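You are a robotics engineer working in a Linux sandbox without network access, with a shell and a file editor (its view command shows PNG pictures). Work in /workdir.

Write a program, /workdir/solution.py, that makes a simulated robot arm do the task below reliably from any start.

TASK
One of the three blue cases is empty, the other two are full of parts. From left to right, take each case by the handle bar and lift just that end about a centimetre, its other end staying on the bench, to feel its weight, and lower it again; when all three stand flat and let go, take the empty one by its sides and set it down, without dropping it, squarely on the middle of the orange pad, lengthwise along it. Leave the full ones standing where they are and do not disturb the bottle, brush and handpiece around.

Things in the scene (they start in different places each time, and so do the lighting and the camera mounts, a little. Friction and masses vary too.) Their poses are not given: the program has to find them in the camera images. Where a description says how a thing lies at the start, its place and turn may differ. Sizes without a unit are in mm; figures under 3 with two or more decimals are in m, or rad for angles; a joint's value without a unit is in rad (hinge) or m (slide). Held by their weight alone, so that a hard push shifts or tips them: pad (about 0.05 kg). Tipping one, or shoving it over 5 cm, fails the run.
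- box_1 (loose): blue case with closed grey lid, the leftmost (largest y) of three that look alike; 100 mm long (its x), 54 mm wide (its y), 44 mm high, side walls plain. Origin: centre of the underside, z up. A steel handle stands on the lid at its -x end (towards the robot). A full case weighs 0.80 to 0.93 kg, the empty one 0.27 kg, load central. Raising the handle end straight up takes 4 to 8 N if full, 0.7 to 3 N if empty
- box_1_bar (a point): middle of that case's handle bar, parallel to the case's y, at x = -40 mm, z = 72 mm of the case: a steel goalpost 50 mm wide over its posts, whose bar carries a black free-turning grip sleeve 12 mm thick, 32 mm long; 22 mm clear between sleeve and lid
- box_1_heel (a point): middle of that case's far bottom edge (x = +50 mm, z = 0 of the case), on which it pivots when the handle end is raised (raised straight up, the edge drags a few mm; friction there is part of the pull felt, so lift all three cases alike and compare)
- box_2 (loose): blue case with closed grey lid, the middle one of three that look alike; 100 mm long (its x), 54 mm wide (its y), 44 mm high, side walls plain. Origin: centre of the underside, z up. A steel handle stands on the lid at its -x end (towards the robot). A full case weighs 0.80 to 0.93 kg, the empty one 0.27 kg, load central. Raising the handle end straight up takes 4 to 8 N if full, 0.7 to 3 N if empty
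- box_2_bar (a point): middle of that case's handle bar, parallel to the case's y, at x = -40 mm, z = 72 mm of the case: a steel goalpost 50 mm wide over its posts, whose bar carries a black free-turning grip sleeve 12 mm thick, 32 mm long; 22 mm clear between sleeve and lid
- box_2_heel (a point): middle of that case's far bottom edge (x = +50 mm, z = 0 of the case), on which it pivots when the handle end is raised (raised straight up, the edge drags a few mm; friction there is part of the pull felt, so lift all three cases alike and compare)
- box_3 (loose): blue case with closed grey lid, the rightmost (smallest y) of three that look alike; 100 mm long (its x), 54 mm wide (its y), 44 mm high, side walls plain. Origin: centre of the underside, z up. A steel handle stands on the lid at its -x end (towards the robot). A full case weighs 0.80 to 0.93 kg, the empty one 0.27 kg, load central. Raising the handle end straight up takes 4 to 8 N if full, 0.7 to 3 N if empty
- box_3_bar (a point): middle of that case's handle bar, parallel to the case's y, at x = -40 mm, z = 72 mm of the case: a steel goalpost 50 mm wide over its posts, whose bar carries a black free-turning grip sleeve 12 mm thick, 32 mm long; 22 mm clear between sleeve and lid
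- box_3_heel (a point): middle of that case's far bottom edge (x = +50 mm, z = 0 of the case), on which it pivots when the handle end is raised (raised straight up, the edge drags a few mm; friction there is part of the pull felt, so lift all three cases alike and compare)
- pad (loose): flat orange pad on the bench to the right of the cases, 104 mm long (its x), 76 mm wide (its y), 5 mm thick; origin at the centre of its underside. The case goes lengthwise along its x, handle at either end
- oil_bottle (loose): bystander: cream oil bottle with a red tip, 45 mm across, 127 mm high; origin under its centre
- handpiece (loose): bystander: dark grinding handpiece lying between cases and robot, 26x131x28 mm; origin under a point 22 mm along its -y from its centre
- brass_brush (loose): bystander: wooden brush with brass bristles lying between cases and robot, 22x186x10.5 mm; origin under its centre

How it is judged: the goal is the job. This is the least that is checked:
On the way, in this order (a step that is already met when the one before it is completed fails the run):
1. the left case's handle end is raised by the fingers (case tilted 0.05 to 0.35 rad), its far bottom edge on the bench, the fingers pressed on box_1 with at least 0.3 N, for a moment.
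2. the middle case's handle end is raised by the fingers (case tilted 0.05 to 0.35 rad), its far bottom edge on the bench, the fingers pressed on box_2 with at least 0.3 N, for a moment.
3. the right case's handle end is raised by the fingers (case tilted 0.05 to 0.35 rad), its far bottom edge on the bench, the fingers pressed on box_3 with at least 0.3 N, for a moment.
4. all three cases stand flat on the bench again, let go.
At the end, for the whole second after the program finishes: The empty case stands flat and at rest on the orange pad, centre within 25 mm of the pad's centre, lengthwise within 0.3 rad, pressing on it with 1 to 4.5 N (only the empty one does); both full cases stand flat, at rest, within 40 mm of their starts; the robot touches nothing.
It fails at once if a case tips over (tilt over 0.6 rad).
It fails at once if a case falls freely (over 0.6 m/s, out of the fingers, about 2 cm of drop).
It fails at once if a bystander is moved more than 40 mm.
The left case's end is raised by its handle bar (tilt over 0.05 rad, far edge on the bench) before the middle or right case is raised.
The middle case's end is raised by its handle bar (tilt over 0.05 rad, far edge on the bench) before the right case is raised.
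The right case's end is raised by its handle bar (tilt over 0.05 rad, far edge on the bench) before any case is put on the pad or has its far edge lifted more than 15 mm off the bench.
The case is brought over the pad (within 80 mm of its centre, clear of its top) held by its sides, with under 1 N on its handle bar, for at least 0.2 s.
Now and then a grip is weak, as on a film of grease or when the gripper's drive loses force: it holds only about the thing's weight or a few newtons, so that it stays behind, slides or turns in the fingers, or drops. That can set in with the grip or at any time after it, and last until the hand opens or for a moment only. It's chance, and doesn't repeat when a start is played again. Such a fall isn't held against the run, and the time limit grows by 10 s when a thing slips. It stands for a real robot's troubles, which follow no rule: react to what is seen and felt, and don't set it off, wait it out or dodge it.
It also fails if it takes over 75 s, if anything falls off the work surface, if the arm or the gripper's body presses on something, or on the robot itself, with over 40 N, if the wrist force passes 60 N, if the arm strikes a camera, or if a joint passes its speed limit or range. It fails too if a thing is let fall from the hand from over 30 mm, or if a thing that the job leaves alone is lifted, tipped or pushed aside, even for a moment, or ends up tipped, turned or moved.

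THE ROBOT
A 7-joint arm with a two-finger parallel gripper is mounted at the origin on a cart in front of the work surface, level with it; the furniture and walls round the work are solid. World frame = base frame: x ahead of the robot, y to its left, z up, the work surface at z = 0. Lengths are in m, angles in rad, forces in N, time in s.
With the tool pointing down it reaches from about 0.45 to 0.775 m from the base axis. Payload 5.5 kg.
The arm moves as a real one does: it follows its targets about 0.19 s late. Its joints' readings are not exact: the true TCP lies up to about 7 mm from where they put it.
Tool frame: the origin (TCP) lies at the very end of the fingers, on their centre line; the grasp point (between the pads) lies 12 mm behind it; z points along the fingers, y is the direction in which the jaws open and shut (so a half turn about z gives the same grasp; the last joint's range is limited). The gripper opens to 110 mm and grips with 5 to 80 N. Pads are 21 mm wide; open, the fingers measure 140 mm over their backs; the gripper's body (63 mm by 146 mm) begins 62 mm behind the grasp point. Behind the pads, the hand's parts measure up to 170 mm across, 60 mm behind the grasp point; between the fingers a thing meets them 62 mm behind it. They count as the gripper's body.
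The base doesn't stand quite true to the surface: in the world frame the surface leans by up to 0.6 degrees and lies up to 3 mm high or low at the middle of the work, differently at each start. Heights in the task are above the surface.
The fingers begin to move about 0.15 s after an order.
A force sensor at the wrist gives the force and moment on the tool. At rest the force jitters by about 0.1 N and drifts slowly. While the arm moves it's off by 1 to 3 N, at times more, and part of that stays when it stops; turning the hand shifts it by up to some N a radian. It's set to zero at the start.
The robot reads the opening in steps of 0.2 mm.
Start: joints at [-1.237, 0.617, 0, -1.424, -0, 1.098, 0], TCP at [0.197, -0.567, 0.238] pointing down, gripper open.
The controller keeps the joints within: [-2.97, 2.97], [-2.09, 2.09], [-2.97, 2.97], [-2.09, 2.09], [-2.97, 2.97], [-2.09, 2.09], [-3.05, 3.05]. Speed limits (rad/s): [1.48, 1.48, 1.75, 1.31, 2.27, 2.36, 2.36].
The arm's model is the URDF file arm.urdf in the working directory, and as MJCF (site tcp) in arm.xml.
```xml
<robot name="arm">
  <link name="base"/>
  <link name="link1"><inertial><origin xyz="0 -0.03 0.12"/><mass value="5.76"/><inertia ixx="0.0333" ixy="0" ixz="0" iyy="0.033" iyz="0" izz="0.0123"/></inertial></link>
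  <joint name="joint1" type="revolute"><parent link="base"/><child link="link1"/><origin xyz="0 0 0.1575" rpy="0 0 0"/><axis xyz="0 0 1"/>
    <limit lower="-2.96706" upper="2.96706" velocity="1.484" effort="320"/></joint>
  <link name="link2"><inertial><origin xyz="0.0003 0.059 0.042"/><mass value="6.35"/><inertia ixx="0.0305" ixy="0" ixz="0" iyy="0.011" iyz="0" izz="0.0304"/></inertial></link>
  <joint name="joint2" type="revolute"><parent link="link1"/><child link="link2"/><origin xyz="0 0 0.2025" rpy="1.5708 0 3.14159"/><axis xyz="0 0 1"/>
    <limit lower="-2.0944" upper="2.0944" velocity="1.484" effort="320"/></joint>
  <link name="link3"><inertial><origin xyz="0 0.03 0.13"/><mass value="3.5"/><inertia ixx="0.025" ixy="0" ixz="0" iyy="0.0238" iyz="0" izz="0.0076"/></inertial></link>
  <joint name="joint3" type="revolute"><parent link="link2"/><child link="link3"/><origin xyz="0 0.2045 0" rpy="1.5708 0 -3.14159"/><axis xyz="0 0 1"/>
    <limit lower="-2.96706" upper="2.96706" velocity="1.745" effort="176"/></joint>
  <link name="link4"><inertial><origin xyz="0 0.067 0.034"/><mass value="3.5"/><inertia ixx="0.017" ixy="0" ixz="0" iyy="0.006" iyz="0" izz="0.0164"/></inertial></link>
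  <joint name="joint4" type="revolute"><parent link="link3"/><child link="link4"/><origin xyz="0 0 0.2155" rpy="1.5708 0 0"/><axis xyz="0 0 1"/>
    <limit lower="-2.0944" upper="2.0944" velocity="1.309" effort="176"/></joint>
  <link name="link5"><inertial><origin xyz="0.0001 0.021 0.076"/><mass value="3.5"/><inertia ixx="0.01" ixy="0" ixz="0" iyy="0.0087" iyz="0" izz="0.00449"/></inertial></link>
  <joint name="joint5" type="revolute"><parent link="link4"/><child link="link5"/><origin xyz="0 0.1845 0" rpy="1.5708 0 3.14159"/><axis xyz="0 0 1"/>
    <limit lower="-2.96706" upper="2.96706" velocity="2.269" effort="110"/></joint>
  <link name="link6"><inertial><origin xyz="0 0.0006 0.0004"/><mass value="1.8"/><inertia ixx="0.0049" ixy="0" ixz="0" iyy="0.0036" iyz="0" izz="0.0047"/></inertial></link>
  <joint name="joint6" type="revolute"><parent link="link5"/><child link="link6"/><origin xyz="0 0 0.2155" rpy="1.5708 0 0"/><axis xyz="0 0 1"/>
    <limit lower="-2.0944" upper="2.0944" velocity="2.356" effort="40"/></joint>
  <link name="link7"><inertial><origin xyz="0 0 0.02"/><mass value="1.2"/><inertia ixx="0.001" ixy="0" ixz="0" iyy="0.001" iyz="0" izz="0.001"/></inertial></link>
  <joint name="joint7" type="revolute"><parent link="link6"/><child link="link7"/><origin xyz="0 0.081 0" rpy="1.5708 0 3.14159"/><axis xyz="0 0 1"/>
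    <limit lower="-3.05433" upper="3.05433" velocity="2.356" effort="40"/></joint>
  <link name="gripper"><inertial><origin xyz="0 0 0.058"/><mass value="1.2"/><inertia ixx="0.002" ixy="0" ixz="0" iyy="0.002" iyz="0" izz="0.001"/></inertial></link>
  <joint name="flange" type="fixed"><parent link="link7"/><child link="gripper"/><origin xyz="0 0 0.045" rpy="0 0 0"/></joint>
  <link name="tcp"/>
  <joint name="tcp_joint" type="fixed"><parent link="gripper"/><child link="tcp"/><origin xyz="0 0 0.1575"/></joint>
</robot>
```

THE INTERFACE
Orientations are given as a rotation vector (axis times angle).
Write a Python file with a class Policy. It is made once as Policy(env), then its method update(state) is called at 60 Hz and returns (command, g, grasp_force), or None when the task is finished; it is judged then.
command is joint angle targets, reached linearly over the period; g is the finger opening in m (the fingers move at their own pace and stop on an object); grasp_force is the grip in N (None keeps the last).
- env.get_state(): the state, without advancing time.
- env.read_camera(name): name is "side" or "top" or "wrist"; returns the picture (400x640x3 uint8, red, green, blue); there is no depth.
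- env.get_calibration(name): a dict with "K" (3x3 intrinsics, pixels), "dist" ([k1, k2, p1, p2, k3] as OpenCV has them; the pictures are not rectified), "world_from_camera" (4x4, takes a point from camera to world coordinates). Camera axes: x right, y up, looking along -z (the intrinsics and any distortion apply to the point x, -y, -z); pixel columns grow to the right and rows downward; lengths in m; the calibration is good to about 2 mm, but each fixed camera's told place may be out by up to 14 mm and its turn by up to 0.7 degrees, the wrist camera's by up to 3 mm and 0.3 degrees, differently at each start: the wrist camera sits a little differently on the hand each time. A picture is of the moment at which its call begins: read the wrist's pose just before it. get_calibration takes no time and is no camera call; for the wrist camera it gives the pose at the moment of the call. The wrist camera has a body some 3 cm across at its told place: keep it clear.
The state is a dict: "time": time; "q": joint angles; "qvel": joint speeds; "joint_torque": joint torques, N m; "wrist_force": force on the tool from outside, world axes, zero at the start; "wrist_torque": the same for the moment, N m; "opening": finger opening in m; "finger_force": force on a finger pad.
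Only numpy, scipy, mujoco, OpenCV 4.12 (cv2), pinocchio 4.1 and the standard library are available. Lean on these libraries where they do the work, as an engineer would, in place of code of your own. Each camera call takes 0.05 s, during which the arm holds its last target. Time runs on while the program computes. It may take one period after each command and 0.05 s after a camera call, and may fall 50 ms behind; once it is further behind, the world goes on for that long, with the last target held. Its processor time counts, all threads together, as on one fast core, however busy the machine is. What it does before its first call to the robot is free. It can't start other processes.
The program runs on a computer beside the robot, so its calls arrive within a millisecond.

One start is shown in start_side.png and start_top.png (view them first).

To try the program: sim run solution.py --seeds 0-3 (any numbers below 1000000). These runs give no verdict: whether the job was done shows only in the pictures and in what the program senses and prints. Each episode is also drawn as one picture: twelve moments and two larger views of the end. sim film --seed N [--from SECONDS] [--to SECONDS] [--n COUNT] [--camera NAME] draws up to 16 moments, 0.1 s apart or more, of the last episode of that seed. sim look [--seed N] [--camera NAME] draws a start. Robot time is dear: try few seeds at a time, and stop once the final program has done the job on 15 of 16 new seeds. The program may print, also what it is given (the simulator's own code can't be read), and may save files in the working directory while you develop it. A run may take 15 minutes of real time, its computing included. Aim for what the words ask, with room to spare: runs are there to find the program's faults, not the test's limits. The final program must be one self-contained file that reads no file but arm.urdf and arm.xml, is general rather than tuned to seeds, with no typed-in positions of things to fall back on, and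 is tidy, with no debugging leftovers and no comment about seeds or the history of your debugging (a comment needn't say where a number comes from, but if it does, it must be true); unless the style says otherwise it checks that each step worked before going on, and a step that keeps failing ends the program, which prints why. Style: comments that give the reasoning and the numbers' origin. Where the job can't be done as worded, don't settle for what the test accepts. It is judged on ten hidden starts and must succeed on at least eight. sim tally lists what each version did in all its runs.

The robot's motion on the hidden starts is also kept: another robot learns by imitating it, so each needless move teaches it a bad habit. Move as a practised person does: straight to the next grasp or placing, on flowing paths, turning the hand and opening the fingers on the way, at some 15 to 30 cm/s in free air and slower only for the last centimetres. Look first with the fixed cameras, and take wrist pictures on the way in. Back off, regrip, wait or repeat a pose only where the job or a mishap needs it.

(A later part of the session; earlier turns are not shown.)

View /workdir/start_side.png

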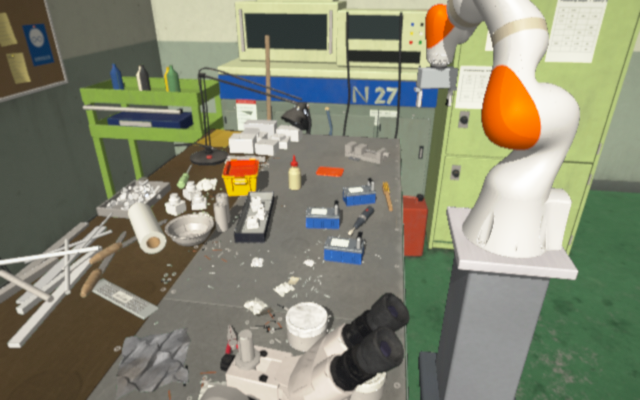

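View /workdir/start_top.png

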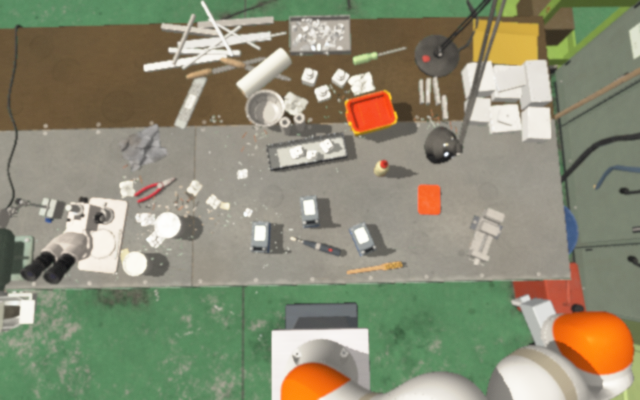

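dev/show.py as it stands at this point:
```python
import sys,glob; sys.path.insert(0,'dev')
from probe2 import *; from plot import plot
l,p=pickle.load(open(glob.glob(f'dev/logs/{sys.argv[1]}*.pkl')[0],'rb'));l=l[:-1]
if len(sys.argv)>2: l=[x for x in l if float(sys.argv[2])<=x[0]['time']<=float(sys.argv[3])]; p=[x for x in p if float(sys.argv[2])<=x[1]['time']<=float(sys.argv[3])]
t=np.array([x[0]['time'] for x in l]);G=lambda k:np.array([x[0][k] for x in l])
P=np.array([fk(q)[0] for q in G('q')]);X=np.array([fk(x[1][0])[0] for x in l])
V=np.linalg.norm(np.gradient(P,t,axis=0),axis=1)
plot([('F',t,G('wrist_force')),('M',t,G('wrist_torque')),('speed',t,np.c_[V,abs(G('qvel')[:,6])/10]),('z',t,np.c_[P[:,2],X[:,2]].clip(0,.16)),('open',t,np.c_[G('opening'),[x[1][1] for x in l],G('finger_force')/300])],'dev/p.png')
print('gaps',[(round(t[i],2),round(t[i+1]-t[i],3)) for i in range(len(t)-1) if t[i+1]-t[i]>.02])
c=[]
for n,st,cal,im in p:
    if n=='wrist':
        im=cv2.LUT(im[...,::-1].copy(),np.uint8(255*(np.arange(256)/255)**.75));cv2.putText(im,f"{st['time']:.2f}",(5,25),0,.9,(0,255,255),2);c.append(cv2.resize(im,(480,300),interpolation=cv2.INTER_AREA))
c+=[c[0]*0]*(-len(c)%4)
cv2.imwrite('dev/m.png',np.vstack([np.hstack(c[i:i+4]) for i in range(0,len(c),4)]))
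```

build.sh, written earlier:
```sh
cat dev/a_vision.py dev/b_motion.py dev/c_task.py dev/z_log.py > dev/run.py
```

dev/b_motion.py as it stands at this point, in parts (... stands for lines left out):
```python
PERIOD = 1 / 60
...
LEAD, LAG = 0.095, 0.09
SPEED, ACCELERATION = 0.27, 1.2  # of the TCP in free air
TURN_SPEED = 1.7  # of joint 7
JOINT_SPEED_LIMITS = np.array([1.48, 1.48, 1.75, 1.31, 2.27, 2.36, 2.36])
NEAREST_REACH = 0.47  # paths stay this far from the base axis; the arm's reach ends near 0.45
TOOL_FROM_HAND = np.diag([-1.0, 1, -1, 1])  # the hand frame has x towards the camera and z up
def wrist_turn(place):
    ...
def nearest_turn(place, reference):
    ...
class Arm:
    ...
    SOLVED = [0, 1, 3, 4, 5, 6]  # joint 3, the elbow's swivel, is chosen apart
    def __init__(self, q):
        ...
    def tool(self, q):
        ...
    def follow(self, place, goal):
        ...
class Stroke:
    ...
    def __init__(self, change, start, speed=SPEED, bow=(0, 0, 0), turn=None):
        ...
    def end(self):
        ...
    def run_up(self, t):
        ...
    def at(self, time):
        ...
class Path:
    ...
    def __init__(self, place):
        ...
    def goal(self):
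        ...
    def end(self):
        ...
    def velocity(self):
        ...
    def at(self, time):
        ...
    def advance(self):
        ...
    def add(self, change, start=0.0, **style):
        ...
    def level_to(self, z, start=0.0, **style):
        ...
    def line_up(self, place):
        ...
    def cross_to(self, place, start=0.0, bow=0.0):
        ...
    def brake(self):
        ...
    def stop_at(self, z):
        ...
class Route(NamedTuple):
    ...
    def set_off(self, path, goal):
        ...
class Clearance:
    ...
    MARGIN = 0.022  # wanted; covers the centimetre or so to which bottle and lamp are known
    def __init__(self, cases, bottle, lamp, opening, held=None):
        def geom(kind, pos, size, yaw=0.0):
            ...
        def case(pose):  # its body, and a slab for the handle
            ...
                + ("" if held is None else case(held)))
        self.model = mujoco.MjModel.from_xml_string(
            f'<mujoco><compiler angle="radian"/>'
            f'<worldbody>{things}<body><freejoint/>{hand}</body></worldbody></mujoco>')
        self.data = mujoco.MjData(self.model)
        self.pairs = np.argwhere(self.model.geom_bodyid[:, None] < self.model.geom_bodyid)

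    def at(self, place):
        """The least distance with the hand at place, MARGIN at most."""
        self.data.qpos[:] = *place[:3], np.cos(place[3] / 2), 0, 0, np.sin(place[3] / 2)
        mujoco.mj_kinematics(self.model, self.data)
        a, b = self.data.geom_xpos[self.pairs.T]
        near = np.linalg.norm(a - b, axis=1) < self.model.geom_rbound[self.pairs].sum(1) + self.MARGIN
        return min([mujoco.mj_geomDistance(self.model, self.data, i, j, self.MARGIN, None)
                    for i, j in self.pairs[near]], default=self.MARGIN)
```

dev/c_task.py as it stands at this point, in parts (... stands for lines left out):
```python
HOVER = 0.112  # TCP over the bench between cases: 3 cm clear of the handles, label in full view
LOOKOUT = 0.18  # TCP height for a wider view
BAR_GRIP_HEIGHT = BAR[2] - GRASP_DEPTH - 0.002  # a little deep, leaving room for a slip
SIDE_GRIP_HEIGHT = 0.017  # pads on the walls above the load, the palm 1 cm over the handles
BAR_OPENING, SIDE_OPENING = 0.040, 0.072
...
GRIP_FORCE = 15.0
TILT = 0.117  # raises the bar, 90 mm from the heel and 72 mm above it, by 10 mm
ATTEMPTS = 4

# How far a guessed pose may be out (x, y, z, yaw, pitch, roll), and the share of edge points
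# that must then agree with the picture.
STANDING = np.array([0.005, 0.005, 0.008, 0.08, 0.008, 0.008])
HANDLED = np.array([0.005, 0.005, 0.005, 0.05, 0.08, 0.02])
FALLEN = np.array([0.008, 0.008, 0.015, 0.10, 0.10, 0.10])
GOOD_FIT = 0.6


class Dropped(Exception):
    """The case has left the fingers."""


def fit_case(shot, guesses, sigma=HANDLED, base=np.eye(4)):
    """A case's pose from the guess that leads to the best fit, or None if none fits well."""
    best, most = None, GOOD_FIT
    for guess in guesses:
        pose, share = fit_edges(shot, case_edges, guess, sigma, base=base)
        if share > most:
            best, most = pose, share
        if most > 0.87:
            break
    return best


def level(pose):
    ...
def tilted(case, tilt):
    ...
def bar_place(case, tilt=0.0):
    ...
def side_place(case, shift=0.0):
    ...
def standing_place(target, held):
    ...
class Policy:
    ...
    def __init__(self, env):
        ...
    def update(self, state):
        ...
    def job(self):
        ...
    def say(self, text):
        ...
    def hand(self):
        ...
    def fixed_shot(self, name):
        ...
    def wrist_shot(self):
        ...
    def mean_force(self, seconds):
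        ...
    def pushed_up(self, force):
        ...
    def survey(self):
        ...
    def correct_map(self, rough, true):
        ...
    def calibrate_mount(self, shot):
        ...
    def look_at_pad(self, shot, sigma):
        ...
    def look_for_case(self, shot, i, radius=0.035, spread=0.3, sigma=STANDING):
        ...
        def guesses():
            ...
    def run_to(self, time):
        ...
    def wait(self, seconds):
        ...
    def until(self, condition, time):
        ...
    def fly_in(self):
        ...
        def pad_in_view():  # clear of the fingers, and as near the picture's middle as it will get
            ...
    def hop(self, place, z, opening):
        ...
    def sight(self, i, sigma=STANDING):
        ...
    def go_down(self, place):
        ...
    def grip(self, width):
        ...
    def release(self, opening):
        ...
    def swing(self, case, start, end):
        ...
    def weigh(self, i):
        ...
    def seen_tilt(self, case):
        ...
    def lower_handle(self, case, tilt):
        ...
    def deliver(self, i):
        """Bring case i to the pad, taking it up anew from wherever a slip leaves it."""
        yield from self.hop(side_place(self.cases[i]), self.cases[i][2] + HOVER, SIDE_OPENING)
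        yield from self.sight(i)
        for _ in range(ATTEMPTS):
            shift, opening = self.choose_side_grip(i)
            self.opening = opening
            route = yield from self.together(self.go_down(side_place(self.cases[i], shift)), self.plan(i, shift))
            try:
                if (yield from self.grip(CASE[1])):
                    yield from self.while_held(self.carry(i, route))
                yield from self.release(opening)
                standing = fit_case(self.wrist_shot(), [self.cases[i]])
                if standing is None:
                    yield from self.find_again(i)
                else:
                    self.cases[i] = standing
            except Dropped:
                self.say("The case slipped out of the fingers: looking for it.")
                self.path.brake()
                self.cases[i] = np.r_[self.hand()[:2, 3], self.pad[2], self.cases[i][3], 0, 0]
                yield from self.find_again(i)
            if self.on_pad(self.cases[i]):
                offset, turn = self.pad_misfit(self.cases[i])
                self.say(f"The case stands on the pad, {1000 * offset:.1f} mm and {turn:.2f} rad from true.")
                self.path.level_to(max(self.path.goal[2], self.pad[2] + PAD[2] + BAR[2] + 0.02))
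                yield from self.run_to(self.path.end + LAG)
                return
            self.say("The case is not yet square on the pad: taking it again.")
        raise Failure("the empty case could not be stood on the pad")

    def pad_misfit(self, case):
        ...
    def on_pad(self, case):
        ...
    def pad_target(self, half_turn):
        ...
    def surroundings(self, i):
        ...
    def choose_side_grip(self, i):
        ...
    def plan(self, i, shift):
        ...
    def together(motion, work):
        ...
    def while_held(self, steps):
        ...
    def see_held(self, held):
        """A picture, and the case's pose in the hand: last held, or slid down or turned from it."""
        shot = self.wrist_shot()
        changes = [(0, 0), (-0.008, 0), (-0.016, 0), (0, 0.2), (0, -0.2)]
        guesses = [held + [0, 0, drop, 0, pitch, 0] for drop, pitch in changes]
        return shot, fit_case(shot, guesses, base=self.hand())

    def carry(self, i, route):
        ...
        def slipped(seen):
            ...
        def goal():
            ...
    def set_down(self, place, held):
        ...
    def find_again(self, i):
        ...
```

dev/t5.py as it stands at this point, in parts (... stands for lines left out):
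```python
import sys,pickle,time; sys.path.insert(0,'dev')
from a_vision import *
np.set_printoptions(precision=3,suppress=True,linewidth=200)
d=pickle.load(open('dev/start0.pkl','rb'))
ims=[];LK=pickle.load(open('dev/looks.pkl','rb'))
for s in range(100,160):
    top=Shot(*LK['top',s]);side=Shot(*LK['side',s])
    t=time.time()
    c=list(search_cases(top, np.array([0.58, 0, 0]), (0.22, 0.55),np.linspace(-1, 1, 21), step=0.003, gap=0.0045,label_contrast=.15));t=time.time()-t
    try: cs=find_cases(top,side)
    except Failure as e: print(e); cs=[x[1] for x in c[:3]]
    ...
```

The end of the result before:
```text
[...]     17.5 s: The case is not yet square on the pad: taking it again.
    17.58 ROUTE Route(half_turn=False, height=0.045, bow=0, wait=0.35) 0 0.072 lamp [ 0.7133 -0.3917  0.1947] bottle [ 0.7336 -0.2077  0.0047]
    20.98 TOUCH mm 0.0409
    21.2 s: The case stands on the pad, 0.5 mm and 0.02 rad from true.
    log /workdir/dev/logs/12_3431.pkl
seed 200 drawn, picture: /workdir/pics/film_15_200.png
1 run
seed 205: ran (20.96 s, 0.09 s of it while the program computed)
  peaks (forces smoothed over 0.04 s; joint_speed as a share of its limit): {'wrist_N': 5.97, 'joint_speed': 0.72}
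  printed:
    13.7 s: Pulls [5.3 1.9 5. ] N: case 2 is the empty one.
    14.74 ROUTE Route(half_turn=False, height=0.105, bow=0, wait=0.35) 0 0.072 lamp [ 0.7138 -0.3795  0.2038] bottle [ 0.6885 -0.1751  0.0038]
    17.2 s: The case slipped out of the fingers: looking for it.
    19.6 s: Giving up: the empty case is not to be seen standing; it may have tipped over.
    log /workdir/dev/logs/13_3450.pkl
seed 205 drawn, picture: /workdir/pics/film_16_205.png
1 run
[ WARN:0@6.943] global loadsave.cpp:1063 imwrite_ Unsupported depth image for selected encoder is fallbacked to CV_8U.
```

```bash
cd /workdir; tail -n 32 dev/logs/12_*.txt; echo; tail -n 30 dev/logs/13_*.txt; python3 dev/show.py 13_ 14 30; sim film --seed 205 --from 16.8 --to 17.9 --n 12 --camera side
```

View /workdir/dev/m.png

```text
1.87 pad_ [ 0.6357 -0.2408  0.0073  0.2894 -0.0029 -0.001 ] 1.00 d [-2.34 -0.95  7.28  0.   -0.   -0.  ]
4.10 case [ 0.4488  0.3478  0.0041  0.0451 -0.0029 -0.0053] 1.00 d [-4.27 -0.73 -3.13  0.05 -0.   -0.01]
5.98 case [ 0.4503  0.3467  0.0098  0.0463  0.105  -0.0075] 1.00 d [ 1.21 -1.13 -0.14  0.   -0.01 -0.01]
5.98 TILT 0.1079
6.83 case [ 0.4494  0.3466  0.0049  0.0484 -0.0056 -0.0059] 1.00 d [ 0.66 -1.29  0.71  0.   -0.   -0.  ]
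8.32 case [ 0.6207  0.0506  0.0096 -0.1948 -0.0004  0.001 ] 0.90 d [ 0.94 -3.2   5.44  0.01 -0.    0.  ]
10.00 case [ 0.6225  0.0525  0.0123 -0.1919  0.1077 -0.0073] 1.00 d [ 1.42  1.89 -3.09  0.   -0.01 -0.01]
10.00 TILT 0.1081
10.85 case [ 0.6215  0.0526  0.0073 -0.1915 -0.0023 -0.0042] 1.00 d [ 0.78  1.97 -2.25  0.   -0.   -0.01]
11.65 case [ 0.5016 -0.0272  0.0047  0.0943 -0.0023 -0.0015] 0.89 d [-2.08  0.11 -4.85 -0.01 -0.   -0.  ]
13.38 case [ 0.503  -0.0259  0.0106  0.0963  0.1067 -0.0124] 1.00 d [ 1.06  1.27  0.04  0.   -0.01 -0.01]
13.38 TILT 0.109
14.23 case [ 0.502  -0.0261  0.0056  0.0993 -0.0046 -0.0076] 1.00 d [ 0.41  1.12  0.85  0.   -0.   -0.01]
14.23 Pulls [5.2 5.  2.2] N: case 3 is the empty one.
15.42 case [ 0.5025 -0.0252  0.004   0.1092 -0.0057 -0.0079] 1.00 d [ 0.48  0.9  -1.6   0.01 -0.   -0.  ]
15.48 ROUTE Route(half_turn=False, height=0.045, bow=0, wait=0.35) 0 0.072 lamp [ 0.7133 -0.3917  0.1947] bottle [ 0.7336 -0.2077  0.0047]
16.78 case [ 0.0022  0.0005 -0.0175 -0.0165  0.0207  0.0006] 0.67 d [ 2.07  0.49 -0.61 -0.02  0.03  0.  ]
16.78 case [ 0.0003  0.0003 -0.0331 -0.016  -0.0276  0.002 ] 1.00 d [ 0.16  0.31 -8.17 -0.02 -0.02  0.  ]
16.78 The grip is weak: putting the case back.
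17.07 The case slipped out of the fingers: looking for it.
17.52 case [ 0.5073 -0.0325  0.0073  0.1092  0.      0.    ] 0.00 d [0. 0. 0. 0. 0. 0.]
17.52 case [ 0.5268 -0.0223  0.005   3.233   0.0323 -0.0053] 0.83 d [ 1.25  2.39 -2.29  0.08  0.03 -0.01]
17.52 case [ 0.5027 -0.0244  0.0044  6.3737 -0.0259  0.0078] 1.00 d [ 1.16  0.5  -2.9   0.08 -0.03  0.01]
17.52 The case is not yet square on the pad: taking it again.
17.58 ROUTE Route(half_turn=False, height=0.045, bow=0, wait=0.35) 0 0.072 lamp [ 0.7133 -0.3917  0.1947] bottle [ 0.7336 -0.2077  0.0047]
18.78 case [ 0.0001 -0.     -0.0175  0.0035 -0.0269  0.0012] 1.00 d [-0.35 -0.01 -0.58  0.   -0.    0.  ]
19.45 case [ 0.0002 -0.     -0.0175  0.0046 -0.0282  0.0015] 1.00 d [ 0.07 -0.01 -0.06  0.   -0.    0.  ]
19.45 pad_ [ 0.6347 -0.2445  0.0063  0.2857 -0.0008  0.0003] 1.00 d [-1.06 -3.71 -0.93 -0.   -0.    0.  ]
19.87 case [ 0.      0.     -0.0175  0.0041 -0.0249  0.002 ] 1.00 d [-0.16  0.03  0.06 -0.    0.    0.  ]
20.98 TOUCH mm 0.0409
21.20 case [ 0.635  -0.2441  0.0113  0.2853 -0.0175  0.0024] 1.00 d [ 0.34  0.41 -0.04 -0.   -0.02  0.  ]
21.20 The case stands on the pad, 0.5 mm and 0.02 rad from true.

12.89 case [ 0.5681  0.0385  0.01    0.2827  0.1129 -0.005 ] 0.98 d [ 0.2   0.49  0.39 -0.   -0.   -0.01]
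12.89 TILT 0.117
13.74 case [ 0.5677  0.0383  0.0045  0.2813 -0.0029 -0.0046] 1.00 d [ 0.12  0.36  0.65 -0.    0.   -0.  ]
13.74 Pulls [5.3 1.9 5. ] N: case 2 is the empty one.
14.57 case [ 0.5439  0.1624  0.0032 -0.0687 -0.0054 -0.0059] 0.98 d [ 0.27  0.82 -1.07  0.01 -0.   -0.01]
14.74 ROUTE Route(half_turn=False, height=0.105, bow=0, wait=0.35) 0 0.072 lamp [ 0.7138 -0.3795  0.2038] bottle [ 0.6885 -0.1751  0.0038]
15.94 case [ 0.0004 -0.0002 -0.0167 -0.0064 -0.0178  0.0001] 1.00 d [ 0.34 -0.24  0.17 -0.01 -0.01  0.  ]
17.16 The case slipped out of the fingers: looking for it.
17.61 case [ 0.4975 -0.0882  0.0023 -0.0687  0.      0.    ] 0.00 d [0. 0. 0. 0. 0. 0.]
17.61 case [ 0.4919  0.0417  0.001   3.0935  0.0439 -0.0289] 0.12 d [ 4.79  2.5  -1.28  0.12  0.04 -0.03]
17.61 case [0.4655 0.0454 0.0035 6.0171 0.0942 0.0272] 0.13 d [ 2.01  2.13  1.24 -0.1   0.09  0.03]
17.61 case [ 0.4363 -0.1859 -0.004  -3.1714  0.0457 -0.0056] 0.15 d [ 1.2  -4.12 -6.29 -0.06  0.05 -0.01]
17.61 case [ 0.4111 -0.1826  0.0023  0.0326  0.      0.    ] 0.00 d [0. 0. 0. 0. 0. 0.]
17.61 case [0.4013 0.0392 0.0023 2.9716 0.     0.    ] 0.00 d [0. 0. 0. 0. 0. 0.]
17.61 case [0.3777 0.0433 0.0023 6.1131 0.     0.    ] 0.00 d [0. 0. 0. 0. 0. 0.]
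18.52 case [ 0.4975 -0.0882  0.0023 -0.0687  0.      0.    ] 0.00 d [0. 0. 0. 0. 0. 0.]
18.52 case [ 0.4331 -0.179  -0.0155 -2.5753  0.1189 -0.0611] 0.22 d [  3.18   0.2  -17.77   0.03   0.12  -0.06]
18.52 case [ 0.4093 -0.1915  0.0023  0.5394  0.      0.    ] 0.00 d [0. 0. 0. 0. 0. 0.]
18.52 case [ 0.4949  0.0158  0.0023 -2.7036  0.      0.    ] 0.00 d [0. 0. 0. 0. 0. 0.]
18.52 case [0.4732 0.0056 0.0023 0.438  0.     0.    ] 0.00 d [0. 0. 0. 0. 0. 0.]
18.52 case [ 0.6197 -0.0258  0.0023 -1.3861  0.      0.    ] 0.00 d [0. 0. 0. 0. 0. 0.]
18.52 case [ 0.6241 -0.0494  0.0023  1.7555  0.      0.    ] 0.00 d [0. 0. 0. 0. 0. 0.]
19.61 case [ 0.4975 -0.0882  0.0023 -0.0687  0.      0.    ] 0.00 d [0. 0. 0. 0. 0. 0.]
19.61 case [ 0.5495 -0.0128  0.0023 -1.3861  0.      0.    ] 0.00 d [0. 0. 0. 0. 0. 0.]
19.61 case [ 0.5539 -0.0364  0.0023  1.7555  0.      0.    ] 0.00 d [0. 0. 0. 0. 0. 0.]
19.61 case [ 0.6223  0.0054  0.0023 -1.2848  0.      0.    ] 0.00 d [0. 0. 0. 0. 0. 0.]
19.61 case [ 0.6291 -0.0176  0.0023  1.8568  0.      0.    ] 0.00 d [0. 0. 0. 0. 0. 0.]
19.61 case [ 0.4949  0.0366  0.0023 -3.2103  0.      0.    ] 0.00 d [0. 0. 0. 0. 0. 0.]
19.61 case [ 0.471   0.0383  0.0023 -0.0687  0.      0.    ] 0.00 d [0. 0. 0. 0. 0. 0.]
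19.61 Giving up: the empty case is not to be seen standing; it may have tipped over.
gaps [(np.float64(14.58), np.float64(0.067)), (np.float64(15.94), np.float64(0.067)), (np.float64(17.61), np.float64(0.067)), (np.float64(18.52), np.float64(0.067))]
picture: /workdir/pics/part_0_205.png
```

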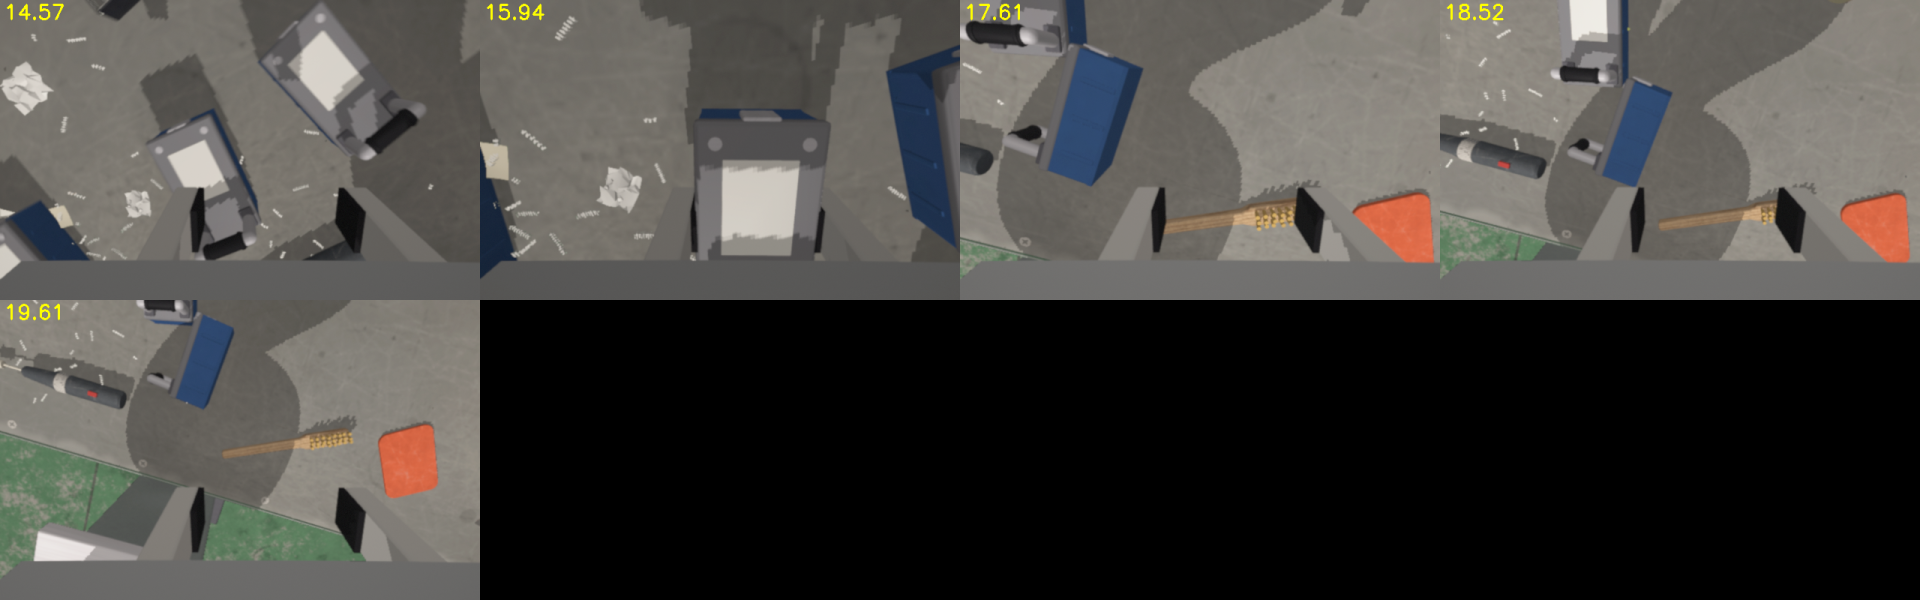

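```bash
cd /workdir; cat dev/a_vision.py dev/b_motion.py dev/c_task.py > dev/plain.py; cat > dev/t12.py <<'E'
from plain import *
np.set_printoptions(precision=1,suppress=True,linewidth=220)
c=[np.array([0.5693,0.2614,0.0014,0.1375,-0.0009,-0.0005]),np.array([0.5715,0.1658,0.0018,0.0549,-0.0037,0.0028])]
rng=np.random.default_rng(0)
for op in (.072,.064):
    room=Clearance(c[1:],np.array([.7,-.2,0]),np.array([.7,-.36,.2]),op)
    print(np.array([room.at(side_place(c[0],s)) for s in (0,-.012,.012,-.024,.024)])*1e3)
    g=np.array([room.at(side_place(c[0])+rng.normal(size=4)*[.0005,.0005,.0005,.005]) for _ in range(2000)])*1e3
    print(np.percentile(g,[0,.5,1,5,50,100]),(g<5).mean())
room=Clearance(c[1:],None,None,.054,np.array([0,0,-.017,0,0,0]))
print(np.array([room.at(np.array([.57,y,.115,.1])) for y in np.linspace(.26,.06,60)])*1e3)
E
python3 dev/t12.py
```

```text
[14.3  9.7 17.9  9.7 18.9]
[ 0.   0.   0.   0.  14.2 16.1] 0.0905
[14.3  9.7 21.9  9.7 22. ]
[ 0.   0.   0.   0.  14.2 16.1] 0.092
[22.  22.  22.  22.  22.  22.  22.  22.  21.7 19.8 18.4 17.6 17.3 17.3 17.3  0.  17.3 17.3 17.3 17.3 17.3 17.3 17.3 17.3 17.3 17.3 17.3 17.3 17.3 17.3 17.3 17.3 17.3 17.3 17.3 17.3 17.3 17.3 17.3 17.3 17.3 17.3 17.3
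 17.4 17.8 18.8 20.3 22.  22.  22.  22.  22.  22.  22.  22.  22.  22.  22.  22.  22. ]
```

```bash
cd /workdir; cat > dev/t13.py <<'E'
from plain import *
import time
np.set_printoptions(precision=2,suppress=True,linewidth=220)
c=np.array([0.5715,0.1658,0.0018,0.0549,0,0]);rng=np.random.default_rng(0)
Pl=np.array([.5715,.1658,.08,0])+rng.uniform(-1,1,(4000,4))*[.15,.15,.07,1]
def mk(): return Clearance([c],np.array([.66,.1,0]),np.array([.7,.25,.2]),.054,np.array([0,0,-.017,0,0,0]))
res={}
def go(name,f):
    t=time.time();res[name]=np.array([f(p) for p in Pl]);print(name,(time.time()-t)/len(Pl)*1e6,'us zeros',(res[name]==0).sum())
r=mk();go('plain',r.at)
go('ref',lambda p:np.median([r.at(p+rng.normal(size=4)*1e-5) for _ in range(9)]))
r2=mk();r2.model.opt.ccd_tolerance=1e-4;go('tol',r2.at)
r3=mk();r3.model.opt.ccd_iterations=500;go('iter',r3.at)
r4=mk();r4.model.opt.disableflags|=mujoco.mjtDisableBit.mjDSBL_NATIVECCD;go('libccd',r4.at)
r5=mk();r5.model.geom_quat[:]+=rng.normal(size=r5.model.geom_quat.shape)*.002;r5.model.geom_quat[:]/=np.linalg.norm(r5.model.geom_quat,axis=1)[:,None];r5.model.geom_sameframe[:]=0;go('skew',r5.at)
r6=mk();r6.model.opt.ccd_tolerance=1e-9;go('tol9',r6.at)
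for k,v in res.items():
    m=res['ref']>0.001;e=(v-res['ref'])[m]*1e3;print(k,np.percentile(e,[0,1,50,99,100]),(abs(e)>2).sum(),m.sum())
E
python3 dev/t13.py
```

```text
plain 25.14207363128662 us zeros 44
ref 256.40958547592163 us zeros 8
tol 24.657130241394043 us zeros 45
iter 25.33864974975586 us zeros 44
libccd 32.14365243911743 us zeros 0
skew 25.224268436431885 us zeros 37
tol9 24.895131587982178 us zeros 61
plain [-20.63  -8.43   0.     0.01   0.02] 32 1851
ref [0. 0. 0. 0. 0.] 0 1851
tol [-20.63  -8.43   0.     0.01   0.02] 32 1851
iter [-20.63  -8.43   0.     0.01   0.02] 32 1851
libccd [-256.44 -121.65    0.      1.21   14.79] 130 1851
skew [-21.88  -6.66   0.     0.3    0.63] 32 1851
tol9 [-20.71 -12.17   0.     0.01   0.02] 48 1851
```

```bash
cd /workdir; python3 - <<'E'
def sub(s,a,b):
    assert s.count(a)==1,(s.count(a),a); return s.replace(a,b)
s=open('dev/b_motion.py').read()
a=s.index("    def at(self, place):\n        \"\"\"The least")
s=s[:a]+'''    def at(self, place):
        """The least distance with the hand at place, MARGIN at most."""
        # For boxes with parallel faces MuJoCo now and then answers exactly 0; a nudge cures that.
        for nudge in (0, 1e-4, -1e-4, 2e-4, -2e-4):
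            x, y, z, yaw = place + nudge
            self.data.qpos[:] = x, y, z, np.cos(yaw / 2), nudge, 0, np.sin(yaw / 2)
            mujoco.mj_kinematics(self.model, self.data)
            a, b = self.data.geom_xpos[self.pairs.T]
            near = np.linalg.norm(a - b, axis=1) < self.model.geom_rbound[self.pairs].sum(1) + self.MARGIN
            distance = min([mujoco.mj_geomDistance(self.model, self.data, i, j, self.MARGIN, None)
                            for i, j in self.pairs[near]], default=self.MARGIN)
            if distance != 0:
                break
        return distance
'''
open('dev/b_motion.py','w').write(s)
s=open('dev/c_task.py').read()
s=sub(s,"GOOD_FIT = 0.6","GOOD_FIT = 0.65")
s=sub(s,"if most > 0.87:","if most > 0.92:  # no other guess could do much better")
s=sub(s,"[(0, 0), (-0.008, 0), (-0.016, 0), (0, 0.2), (0, -0.2)]","[(0, 0), (-0.010, 0), (-0.020, 0), (0, 0.2), (0, -0.2)]")
s=sub(s,'''        yield from self.hop(side_place(self.cases[i]), self.cases[i][2] + HOVER, SIDE_OPENING)
        yield from self.sight(i)
        for _''','''        shift, opening = self.choose_side_grip(i)
        yield from self.hop(side_place(self.cases[i], shift), self.cases[i][2] + HOVER, opening)
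        yield from self.sight(i)
        for _''')
open('dev/c_task.py','w').write(s)
E
cat dev/a_vision.py dev/b_motion.py dev/c_task.py > dev/plain.py; python3 dev/t12.py; python3 dev/t13.py | grep plain
cat > dev/t14.py <<'E'
from plain import *
import pickle,time
np.set_printoptions(precision=3,suppress=True,linewidth=220)
LK=pickle.load(open('dev/looks.pkl','rb'));from collections import Counter;C=Counter();worst=0
for s in range(100,160):
    top=Shot(*LK['top',s]);side=Shot(*LK['side',s]);P=Policy.__new__(Policy)
    P.cases,P.pad=find_cases(top,side),find_pad(top);P.bottle,P.lamp=find_bottle(top,side),find_lamp(top,side,P.pad)
    for i in range(3):
        sh,op=P.choose_side_grip(i);P.path=Path(side_place(P.cases[i],sh));g=P.plan(i,sh)
        try:
            while True: t=time.process_time();next(g);worst=max(worst,time.process_time()-t)
        except StopIteration as e: r=e.value
        held=np.array([-sh,0,-SIDE_GRIP_HEIGHT,0,0,0]);start=P.path.goal;goal=nearest_turn(standing_place(P.pad_target(r.half_turn),held),start)
        P.path.level_to(goal[2],r.set_off(P.path,goal));room=Clearance(*P.surroundings(i),CASE[1],held);ts=np.arange(0,P.path.end,.02)
        gaps=np.array([room.at(p) for p in P.path.at(ts)]);C[tuple(r)]+=1
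        if gaps.min()<.012 or sh or op<.07: print(s,i,sh,op,tuple(r),round(gaps.min(),4),'at',round(ts[gaps.argmin()]/P.path.end,2),'wrist',round(wrist_turn(goal),2))
print(C.most_common(),worst)
E
python3 dev/t14.py
```

```text
[14.3  9.7 17.9  9.7 18.9]
[12.3 12.9 13.  13.4 14.3 16.1] 0.0
[14.3  9.7 21.9  9.7 22. ]
[12.1 12.8 13.  13.4 14.3 16.1] 0.0
[22.  22.  22.  22.  22.  22.  22.  22.  21.7 19.8 18.4 17.6 17.3 17.3 17.3 17.4 17.3 17.3 17.3 17.3 17.3 17.3 17.3 17.3 17.3 17.3 17.3 17.3 17.3 17.3 17.3 17.3 17.3 17.3 17.3 17.3 17.3 17.3 17.3 17.3 17.3 17.3 17.3
 17.4 17.8 18.8 20.3 22.  22.  22.  22.  22.  22.  22.  22.  22.  22.  22.  22.  22. ]
plain 24.699866771697998 us zeros 0
plain [-0.14 -0.01  0.    0.08  0.22] 0 1857
103 0 0 0.072 (True, 0.15, -0.05, 0.35) 0.0018 at 1.0 wrist 2.63
103 1 0 0.072 (True, 0.15, -0.05, 0.35) 0.0018 at 1.0 wrist 2.63
103 2 0 0.072 (True, 0.105, -0.05, 0.35) 0.0018 at 0.99 wrist 2.63
111 0 0 0.072 (True, 0.045, -0.05, 0.35) -0.0301 at 0.95 wrist 2.2
111 1 0 0.072 (True, 0.045, -0.05, 0.35) -0.0301 at 0.93 wrist 2.2
111 2 -0.024 0.072 (False, 0.045, -0.05, 0.35) -0.0185 at 1.0 wrist -0.97
115 2 0 0.072 (False, 0.045, 0, 0.35) 0.01 at 0.0 wrist 0.21
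116 0 0 0.072 (True, 0.105, 0, 0.35) 0.01 at 0.0 wrist -3.03
118 2 0 0.072 (False, 0.045, 0, 0.35) 0.0111 at 0.0 wrist -0.15
122 0 0 0.072 (False, 0.105, 0, 0.35) 0.01 at 0.0 wrist -0.99
127 1 0 0.072 (False, 0.045, -0.05, 0.35) 0.01 at 0.0 wrist -0.84
129 2 0 0.072 (False, 0.105, -0.05, 0.35) 0.0081 at 0.0 wrist -1.03
136 1 0 0.072 (False, 0.105, 0, 0.35) 0.0102 at 0.0 wrist -0.66
142 0 0 0.072 (False, 0.105, 0, 0.35) 0.0114 at 0.0 wrist -1.07
152 2 0 0.072 (False, 0.045, 0, 0.35) 0.0115 at 0.0 wrist -0.79
155 0 0 0.072 (True, 0.105, -0.05, 0.35) 0.0084 at 1.0 wrist 2.61
155 1 0 0.072 (True, 0.105, -0.05, 0.35) 0.0084 at 0.99 wrist 2.61
155 2 0 0.072 (True, 0.045, -0.05, 0.35) 0.0084 at 1.0 wrist 2.61
158 0 0 0.072 (False, 0.15, 0, 0.35) 0.0006 at 0.98 wrist 0.05
158 1 0 0.072 (False, 0.15, -0.05, 0.35) 0.0006 at 0.96 wrist 0.05
158 2 0 0.072 (False, 0.105, -0.05, 0.7) 0.0006 at 0.98 wrist 0.05
159 1 0 0.072 (False, 0.105, 0, 0.35) 0.0105 at 0.0 wrist -0.36
159 2 0 0.072 (False, 0.045, -0.05, 0.35) 0.01 at 0.0 wrist -0.36
[((False, 0.105, 0, 0.35), 86), ((False, 0.045, 0, 0.35), 45), ((True, 0.105, 0, 0.35), 11), ((False, 0.045, -0.05, 0.35), 9), ((True, 0.045, -0.05, 0.35), 8), ((True, 0.105, -0.05, 0.35), 6), ((False, 0.105, -0.05, 0.35), 6), ((True, 0.15, -0.05, 0.35), 2), ((True, 0.045, 0, 0.35), 2), ((False, 0.045, 0.05, 0.35), 2), ((False, 0.15, 0, 0.35), 1), ((False, 0.15, -0.05, 0.35), 1), ((False, 0.105, -0.05, 0.7), 1)] 0.0038101209999998886
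```

```bash
cd /workdir; sh dev/build.sh; sim run dev/run.py --seeds 111,158,116
```

```text
seed 111: stopped at 20.62 s: the arm or the gripper's body pressed on something with over 40 N (gripper body/arm wrist3 on desk_lamp_c2) (20.62 s, 0.14 s of it while the program computed)
  peaks (forces smoothed over 0.04 s; joint_speed as a share of its limit): {'wrist_N': 39.77, 'joint_speed': 0.65}
  printed:
    13.7 s: Pulls [1.9 4.8 5.4] N: case 1 is the empty one.
    15.81 ROUTE Route(half_turn=True, height=0.045, bow=-0.05, wait=0.35) 0 0.072 lamp [ 0.7076 -0.3684  0.2368] bottle [ 0.6753 -0.1671  0.0068]
    16.5 s: The grip is weak: putting the case back.
    16.6 s: The case slipped out of the fingers: looking for it.
    17.0 s: The case is not yet square on the pad: taking it again.
    17.73 ROUTE Route(half_turn=True, height=0.045, bow=-0.05, wait=0.35) 0 0.072 lamp [ 0.7076 -0.3684  0.2368] bottle [ 0.6753 -0.1671  0.0068]
seed 158: ran (20.83 s, 0.12 s of it while the program computed)
  peaks (forces smoothed over 0.04 s; joint_speed as a share of its limit): {'wrist_N': 8.32, 'joint_speed': 0.72}
  printed:
    13.8 s: Pulls [4.7 5.4 1.9] N: case 3 is the empty one.
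    15.68 ROUTE Route(half_turn=False, height=0.15, bow=0, wait=0.35) 0 0.072 lamp [ 0.7137 -0.3746  0.224 ] bottle [ 0.6342 -0.1021  0.004 ]
    18.55 TOUCH mm 0.422
    18.8 s: The case stands on the pad, 0.5 mm and 0.01 rad from true.
    log /workdir/dev/logs/14_3612.pkl
seed 116: ran (24.39 s, 0.11 s of it while the program computed)
  peaks (forces smoothed over 0.04 s; joint_speed as a share of its limit): {'wrist_N': 5.96, 'joint_speed': 0.74}
  printed:
    13.4 s: Pulls [5.7 5.  2.1] N: case 3 is the empty one.
    15.26 ROUTE Route(half_turn=True, height=0.045, bow=-0.05, wait=0.35) 0 0.072 lamp [ 0.7031 -0.3795  0.2365] bottle [ 0.7104 -0.2399  0.0065]
    16.0 s: The grip is weak: putting the case back.
    17.61 TOUCH mm 0.6422
    17.8 s: The case is not yet square on the pad: taking it again.
    18.48 ROUTE Route(half_turn=True, height=0.045, bow=-0.05, wait=0.35) 0 0.072 lamp [ 0.7031 -0.3795  0.2365] bottle [ 0.7104 -0.2399  0.0065]
    22.09 TOUCH mm -0.0703
    22.3 s: The case stands on the pad, 1.0 mm and 0.00 rad from true.
    log /workdir/dev/logs/15_3610.pkl
seed 111 drawn, picture: /workdir/pics/film_19_111.png
seed 116 drawn, picture: /workdir/pics/film_19_116.png
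seed 158 drawn, picture: /workdir/pics/film_19_158.png
3 run
```

```bash
cd /workdir; sim film --seed 111 --from 20.2 --to 20.62 --n 4 --camera side; sim film --seed 111 --from 20.2 --to 20.62 --n 4 --camera top; ls -t pics | head -3
```

View /workdir/pics/film_19_111.png

```text
picture: /workdir/pics/part_1_111.png
picture: /workdir/pics/part_2_111.png
part_2_111.png
part_1_111.png
film_19_158.png
```

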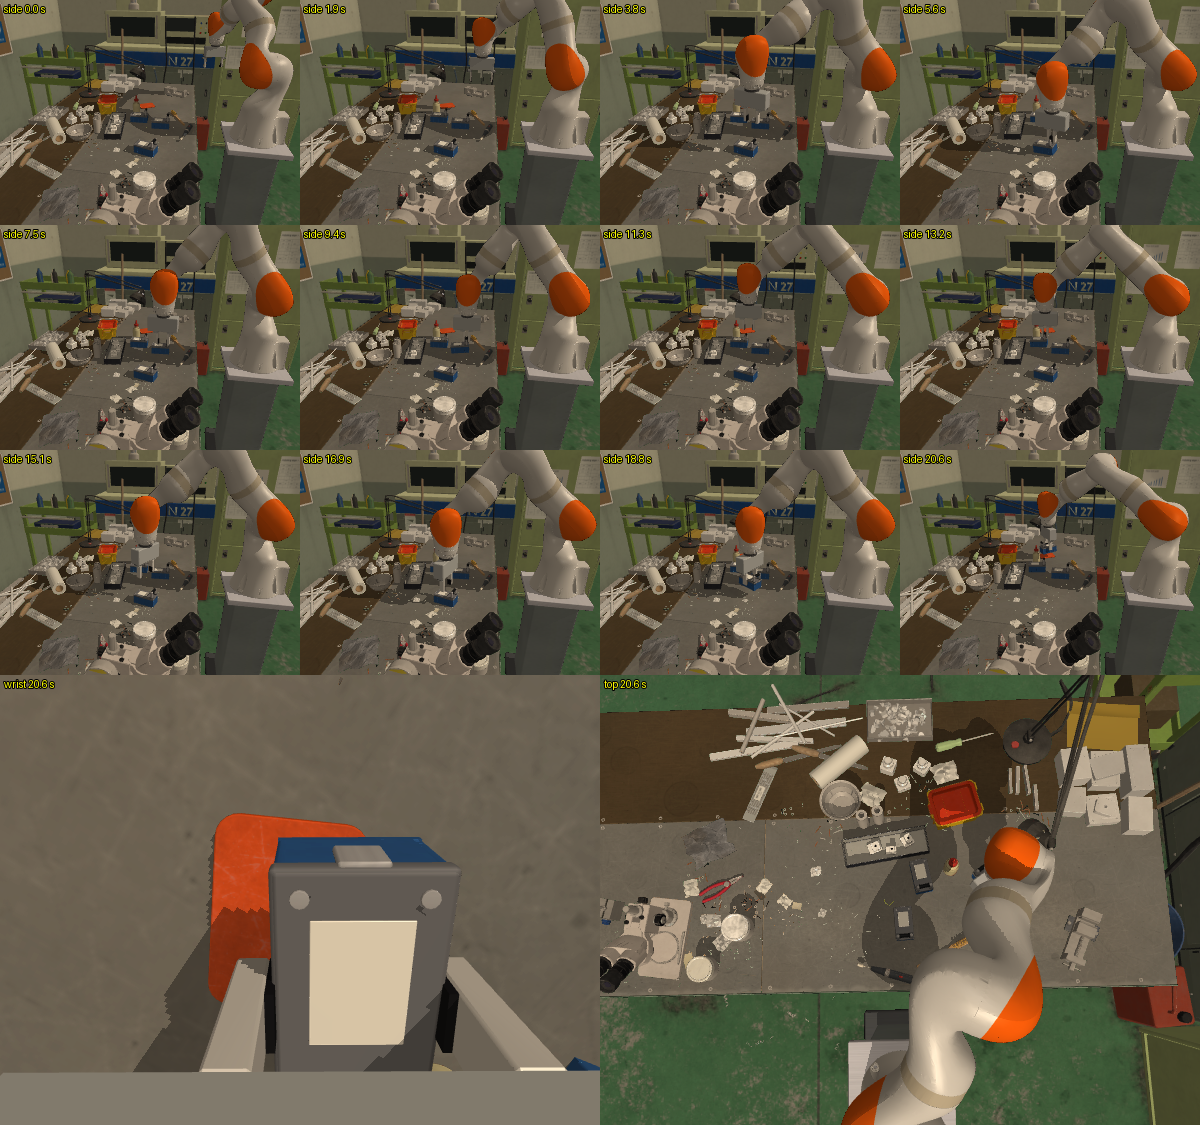

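```bash
cd /workdir; cat > dev/t15.py <<'E'
from plain import *
import pickle,glob,re
np.set_printoptions(precision=3,suppress=True,linewidth=220)
out=[]
for n in range(1,16):
    f=glob.glob(f'dev/logs/{n}_*pkl')[0];l,p=pickle.load(open(f,'rb'));top,side=Shot(p[0][3],p[0][2]),Shot(p[1][3],p[1][2])
    pad=find_pad(top);L=find_lamp(top,side,pad)
    if L is None: continue
    true=[np.array(m[1].split(),float) for m in (re.match(r'\S+ pad_ \[(.*?)\] (1.00|0.[89])',x) for x in open(f[:-3]+'txt')) if m][-1]
    # the pad's pixel in the side view
    u=side.project(pad[:3]+[0,0,.005])[0];m=side.channels['orange']>.55*side.channels['grey']+5
    b=min((o for o in blobs(cv2.morphologyEx(np.uint8(m),cv2.MORPH_OPEN,np.ones((3,3)))) if len(o)>20),key=lambda o:np.linalg.norm(o.mean(0)-u));du=b.mean(0)-u
    pixel=top.project(L);sight=np.array([top.on_plane(pixel,z)[0] for z in np.arange(.1,.35,.005)])
    br=cv2.remap(cv2.blur(side.rgb.max(2),(19,19)),np.float32(side.project(sight)+du)[None],None,cv2.INTER_LINEAR);L2=sight[br.argmin()]
    print(n,L+true[:3]-pad[:3],du,L2+true[:3]-pad[:3])
    im=np.uint8(side.rgb[...,::-1]);c=np.int32(side.project(L2)[0]+du);cr=cv2.resize(im[c[1]-35:c[1]+35,c[0]-35:c[0]+35],None,fx=5,fy=5,interpolation=cv2.INTER_CUBIC)
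    cv2.circle(cr,(177,177),int(5*.055*421/np.linalg.norm(L2-side.eye)),(0,255,0));out.append(cr)
cv2.imwrite('dev/m.png',np.vstack([np.hstack(out[:5]),np.hstack(out[5:10])]))
E
python3 dev/t15.py; tail -n 22 dev/logs/15_*.txt
```

View /workdir/dev/m.png

```text
1 [ 0.717 -0.383  0.2  ] [-1.288  1.6  ] [ 0.711 -0.376  0.22 ]
3 [ 0.714 -0.385  0.202] [-3.145  0.651] [ 0.709 -0.379  0.222]
4 [ 0.708 -0.383  0.211] [ 1.964 -0.225] [ 0.707 -0.382  0.216]
5 [ 0.705 -0.378  0.22 ] [-1.545 -0.192] [ 0.703 -0.376  0.225]
6 [ 0.708 -0.388  0.195] [-2.168  3.14 ] [ 0.7   -0.381  0.22 ]
7 [ 0.714 -0.386  0.2  ] [1.764 4.426] [ 0.708 -0.38   0.22 ]
8 [ 0.703 -0.37   0.248] [ 4.833 -2.902] [ 0.708 -0.375  0.234]
9 [ 0.718 -0.391  0.196] [-0.831  5.86 ] [ 0.707 -0.38   0.231]
10 [ 0.716 -0.383  0.204] [4.752 3.796] [ 0.711 -0.379  0.219]
11 [ 0.715 -0.38   0.203] [-1.877  4.607] [ 0.709 -0.375  0.223]
12 [ 0.718 -0.392  0.196] [-0.831  5.86 ] [ 0.707 -0.381  0.231]
13 [ 0.715 -0.38   0.202] [-1.877  4.607] [ 0.709 -0.374  0.222]
14 [ 0.714 -0.374  0.224] [-2.902 -1.152] [ 0.714 -0.374  0.225]
15 [ 0.709 -0.377  0.236] [-0.917 -3.06 ] [ 0.711 -0.38   0.226]
10.88 case [ 0.4532 -0.1766  0.0108 -0.2491 -0.0003  0.0001] 0.40 d [-2.03 -0.43  3.83  0.05 -0.    0.  ]
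10.88 case [ 0.4603 -0.1781  0.0065 -0.2528  0.002   0.0007] 0.78 d [-1.93  0.04 -0.44  0.05  0.    0.  ]
12.59 case [ 0.4614 -0.1764  0.0112 -0.2502  0.1155 -0.0088] 1.00 d [ 0.74  1.73 -1.14  0.   -0.   -0.01]
12.59 TILT 0.1135
13.44 case [ 0.4607 -0.1763  0.0057 -0.2525  0.0012 -0.0066] 1.00 d [ 0.43  1.82 -0.85  0.   -0.   -0.01]
13.44 Pulls [5.7 5.  2.1] N: case 3 is the empty one.
14.61 case [ 0.4618 -0.1756  0.0042 -0.2399 -0.0004 -0.007 ] 1.00 d [ 1.09  0.66 -1.52  0.01 -0.   -0.  ]
15.26 ROUTE Route(half_turn=True, height=0.045, bow=-0.05, wait=0.35) 0 0.072 lamp [ 0.7031 -0.3795  0.2365] bottle [ 0.7104 -0.2399  0.0065]
15.97 case [ 0.0008 -0.0001 -0.0225 -0.0013 -0.0406  0.0002] 0.98 d [ 0.78 -0.12 -5.56 -0.   -0.04  0.  ]
15.97 The grip is weak: putting the case back.
16.32 case [ 0.0006 -0.0002 -0.0225 -0.0002 -0.0364 -0.0013] 1.00 d [-0.23 -0.11 -0.05  0.    0.   -0.  ]
17.61 TOUCH mm 0.6422
17.82 case [ 0.4626 -0.176   0.0039 -0.2382 -0.0268 -0.0048] 0.98 d [ 0.79 -0.4  -0.31  0.   -0.03  0.  ]
17.82 The case is not yet square on the pad: taking it again.
18.48 ROUTE Route(half_turn=True, height=0.045, bow=-0.05, wait=0.35) 0 0.072 lamp [ 0.7031 -0.3795  0.2365] bottle [ 0.7104 -0.2399  0.0065]
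19.12 case [ 0.0007 -0.0001 -0.0168 -0.0038 -0.0308 -0.0001] 1.00 d [ 0.26 -0.14  0.2  -0.   -0.   -0.  ]
20.04 case [ 0.0004 -0.0001 -0.0165 -0.002  -0.0214  0.0004] 1.00 d [-0.3   0.02  0.33  0.    0.01  0.  ]
20.04 pad_ [ 0.605  -0.3178  0.0063 -0.5855 -0.0004 -0.0001] 1.00 d [-0.7   0.25  1.33  0.01 -0.   -0.  ]
20.98 case [ 0.0004  0.     -0.0167 -0.0067 -0.022   0.0035] 1.00 d [-0.04  0.14 -0.27 -0.   -0.    0.  ]
22.09 TOUCH mm -0.0703
22.31 case [ 0.6048 -0.3176  0.0103  2.56   -0.0044 -0.0023] 1.00 d [-0.16  0.24 -0.98  0.   -0.   -0.  ]
22.31 The case stands on the pad, 1.0 mm and 0.00 rad from true.
```

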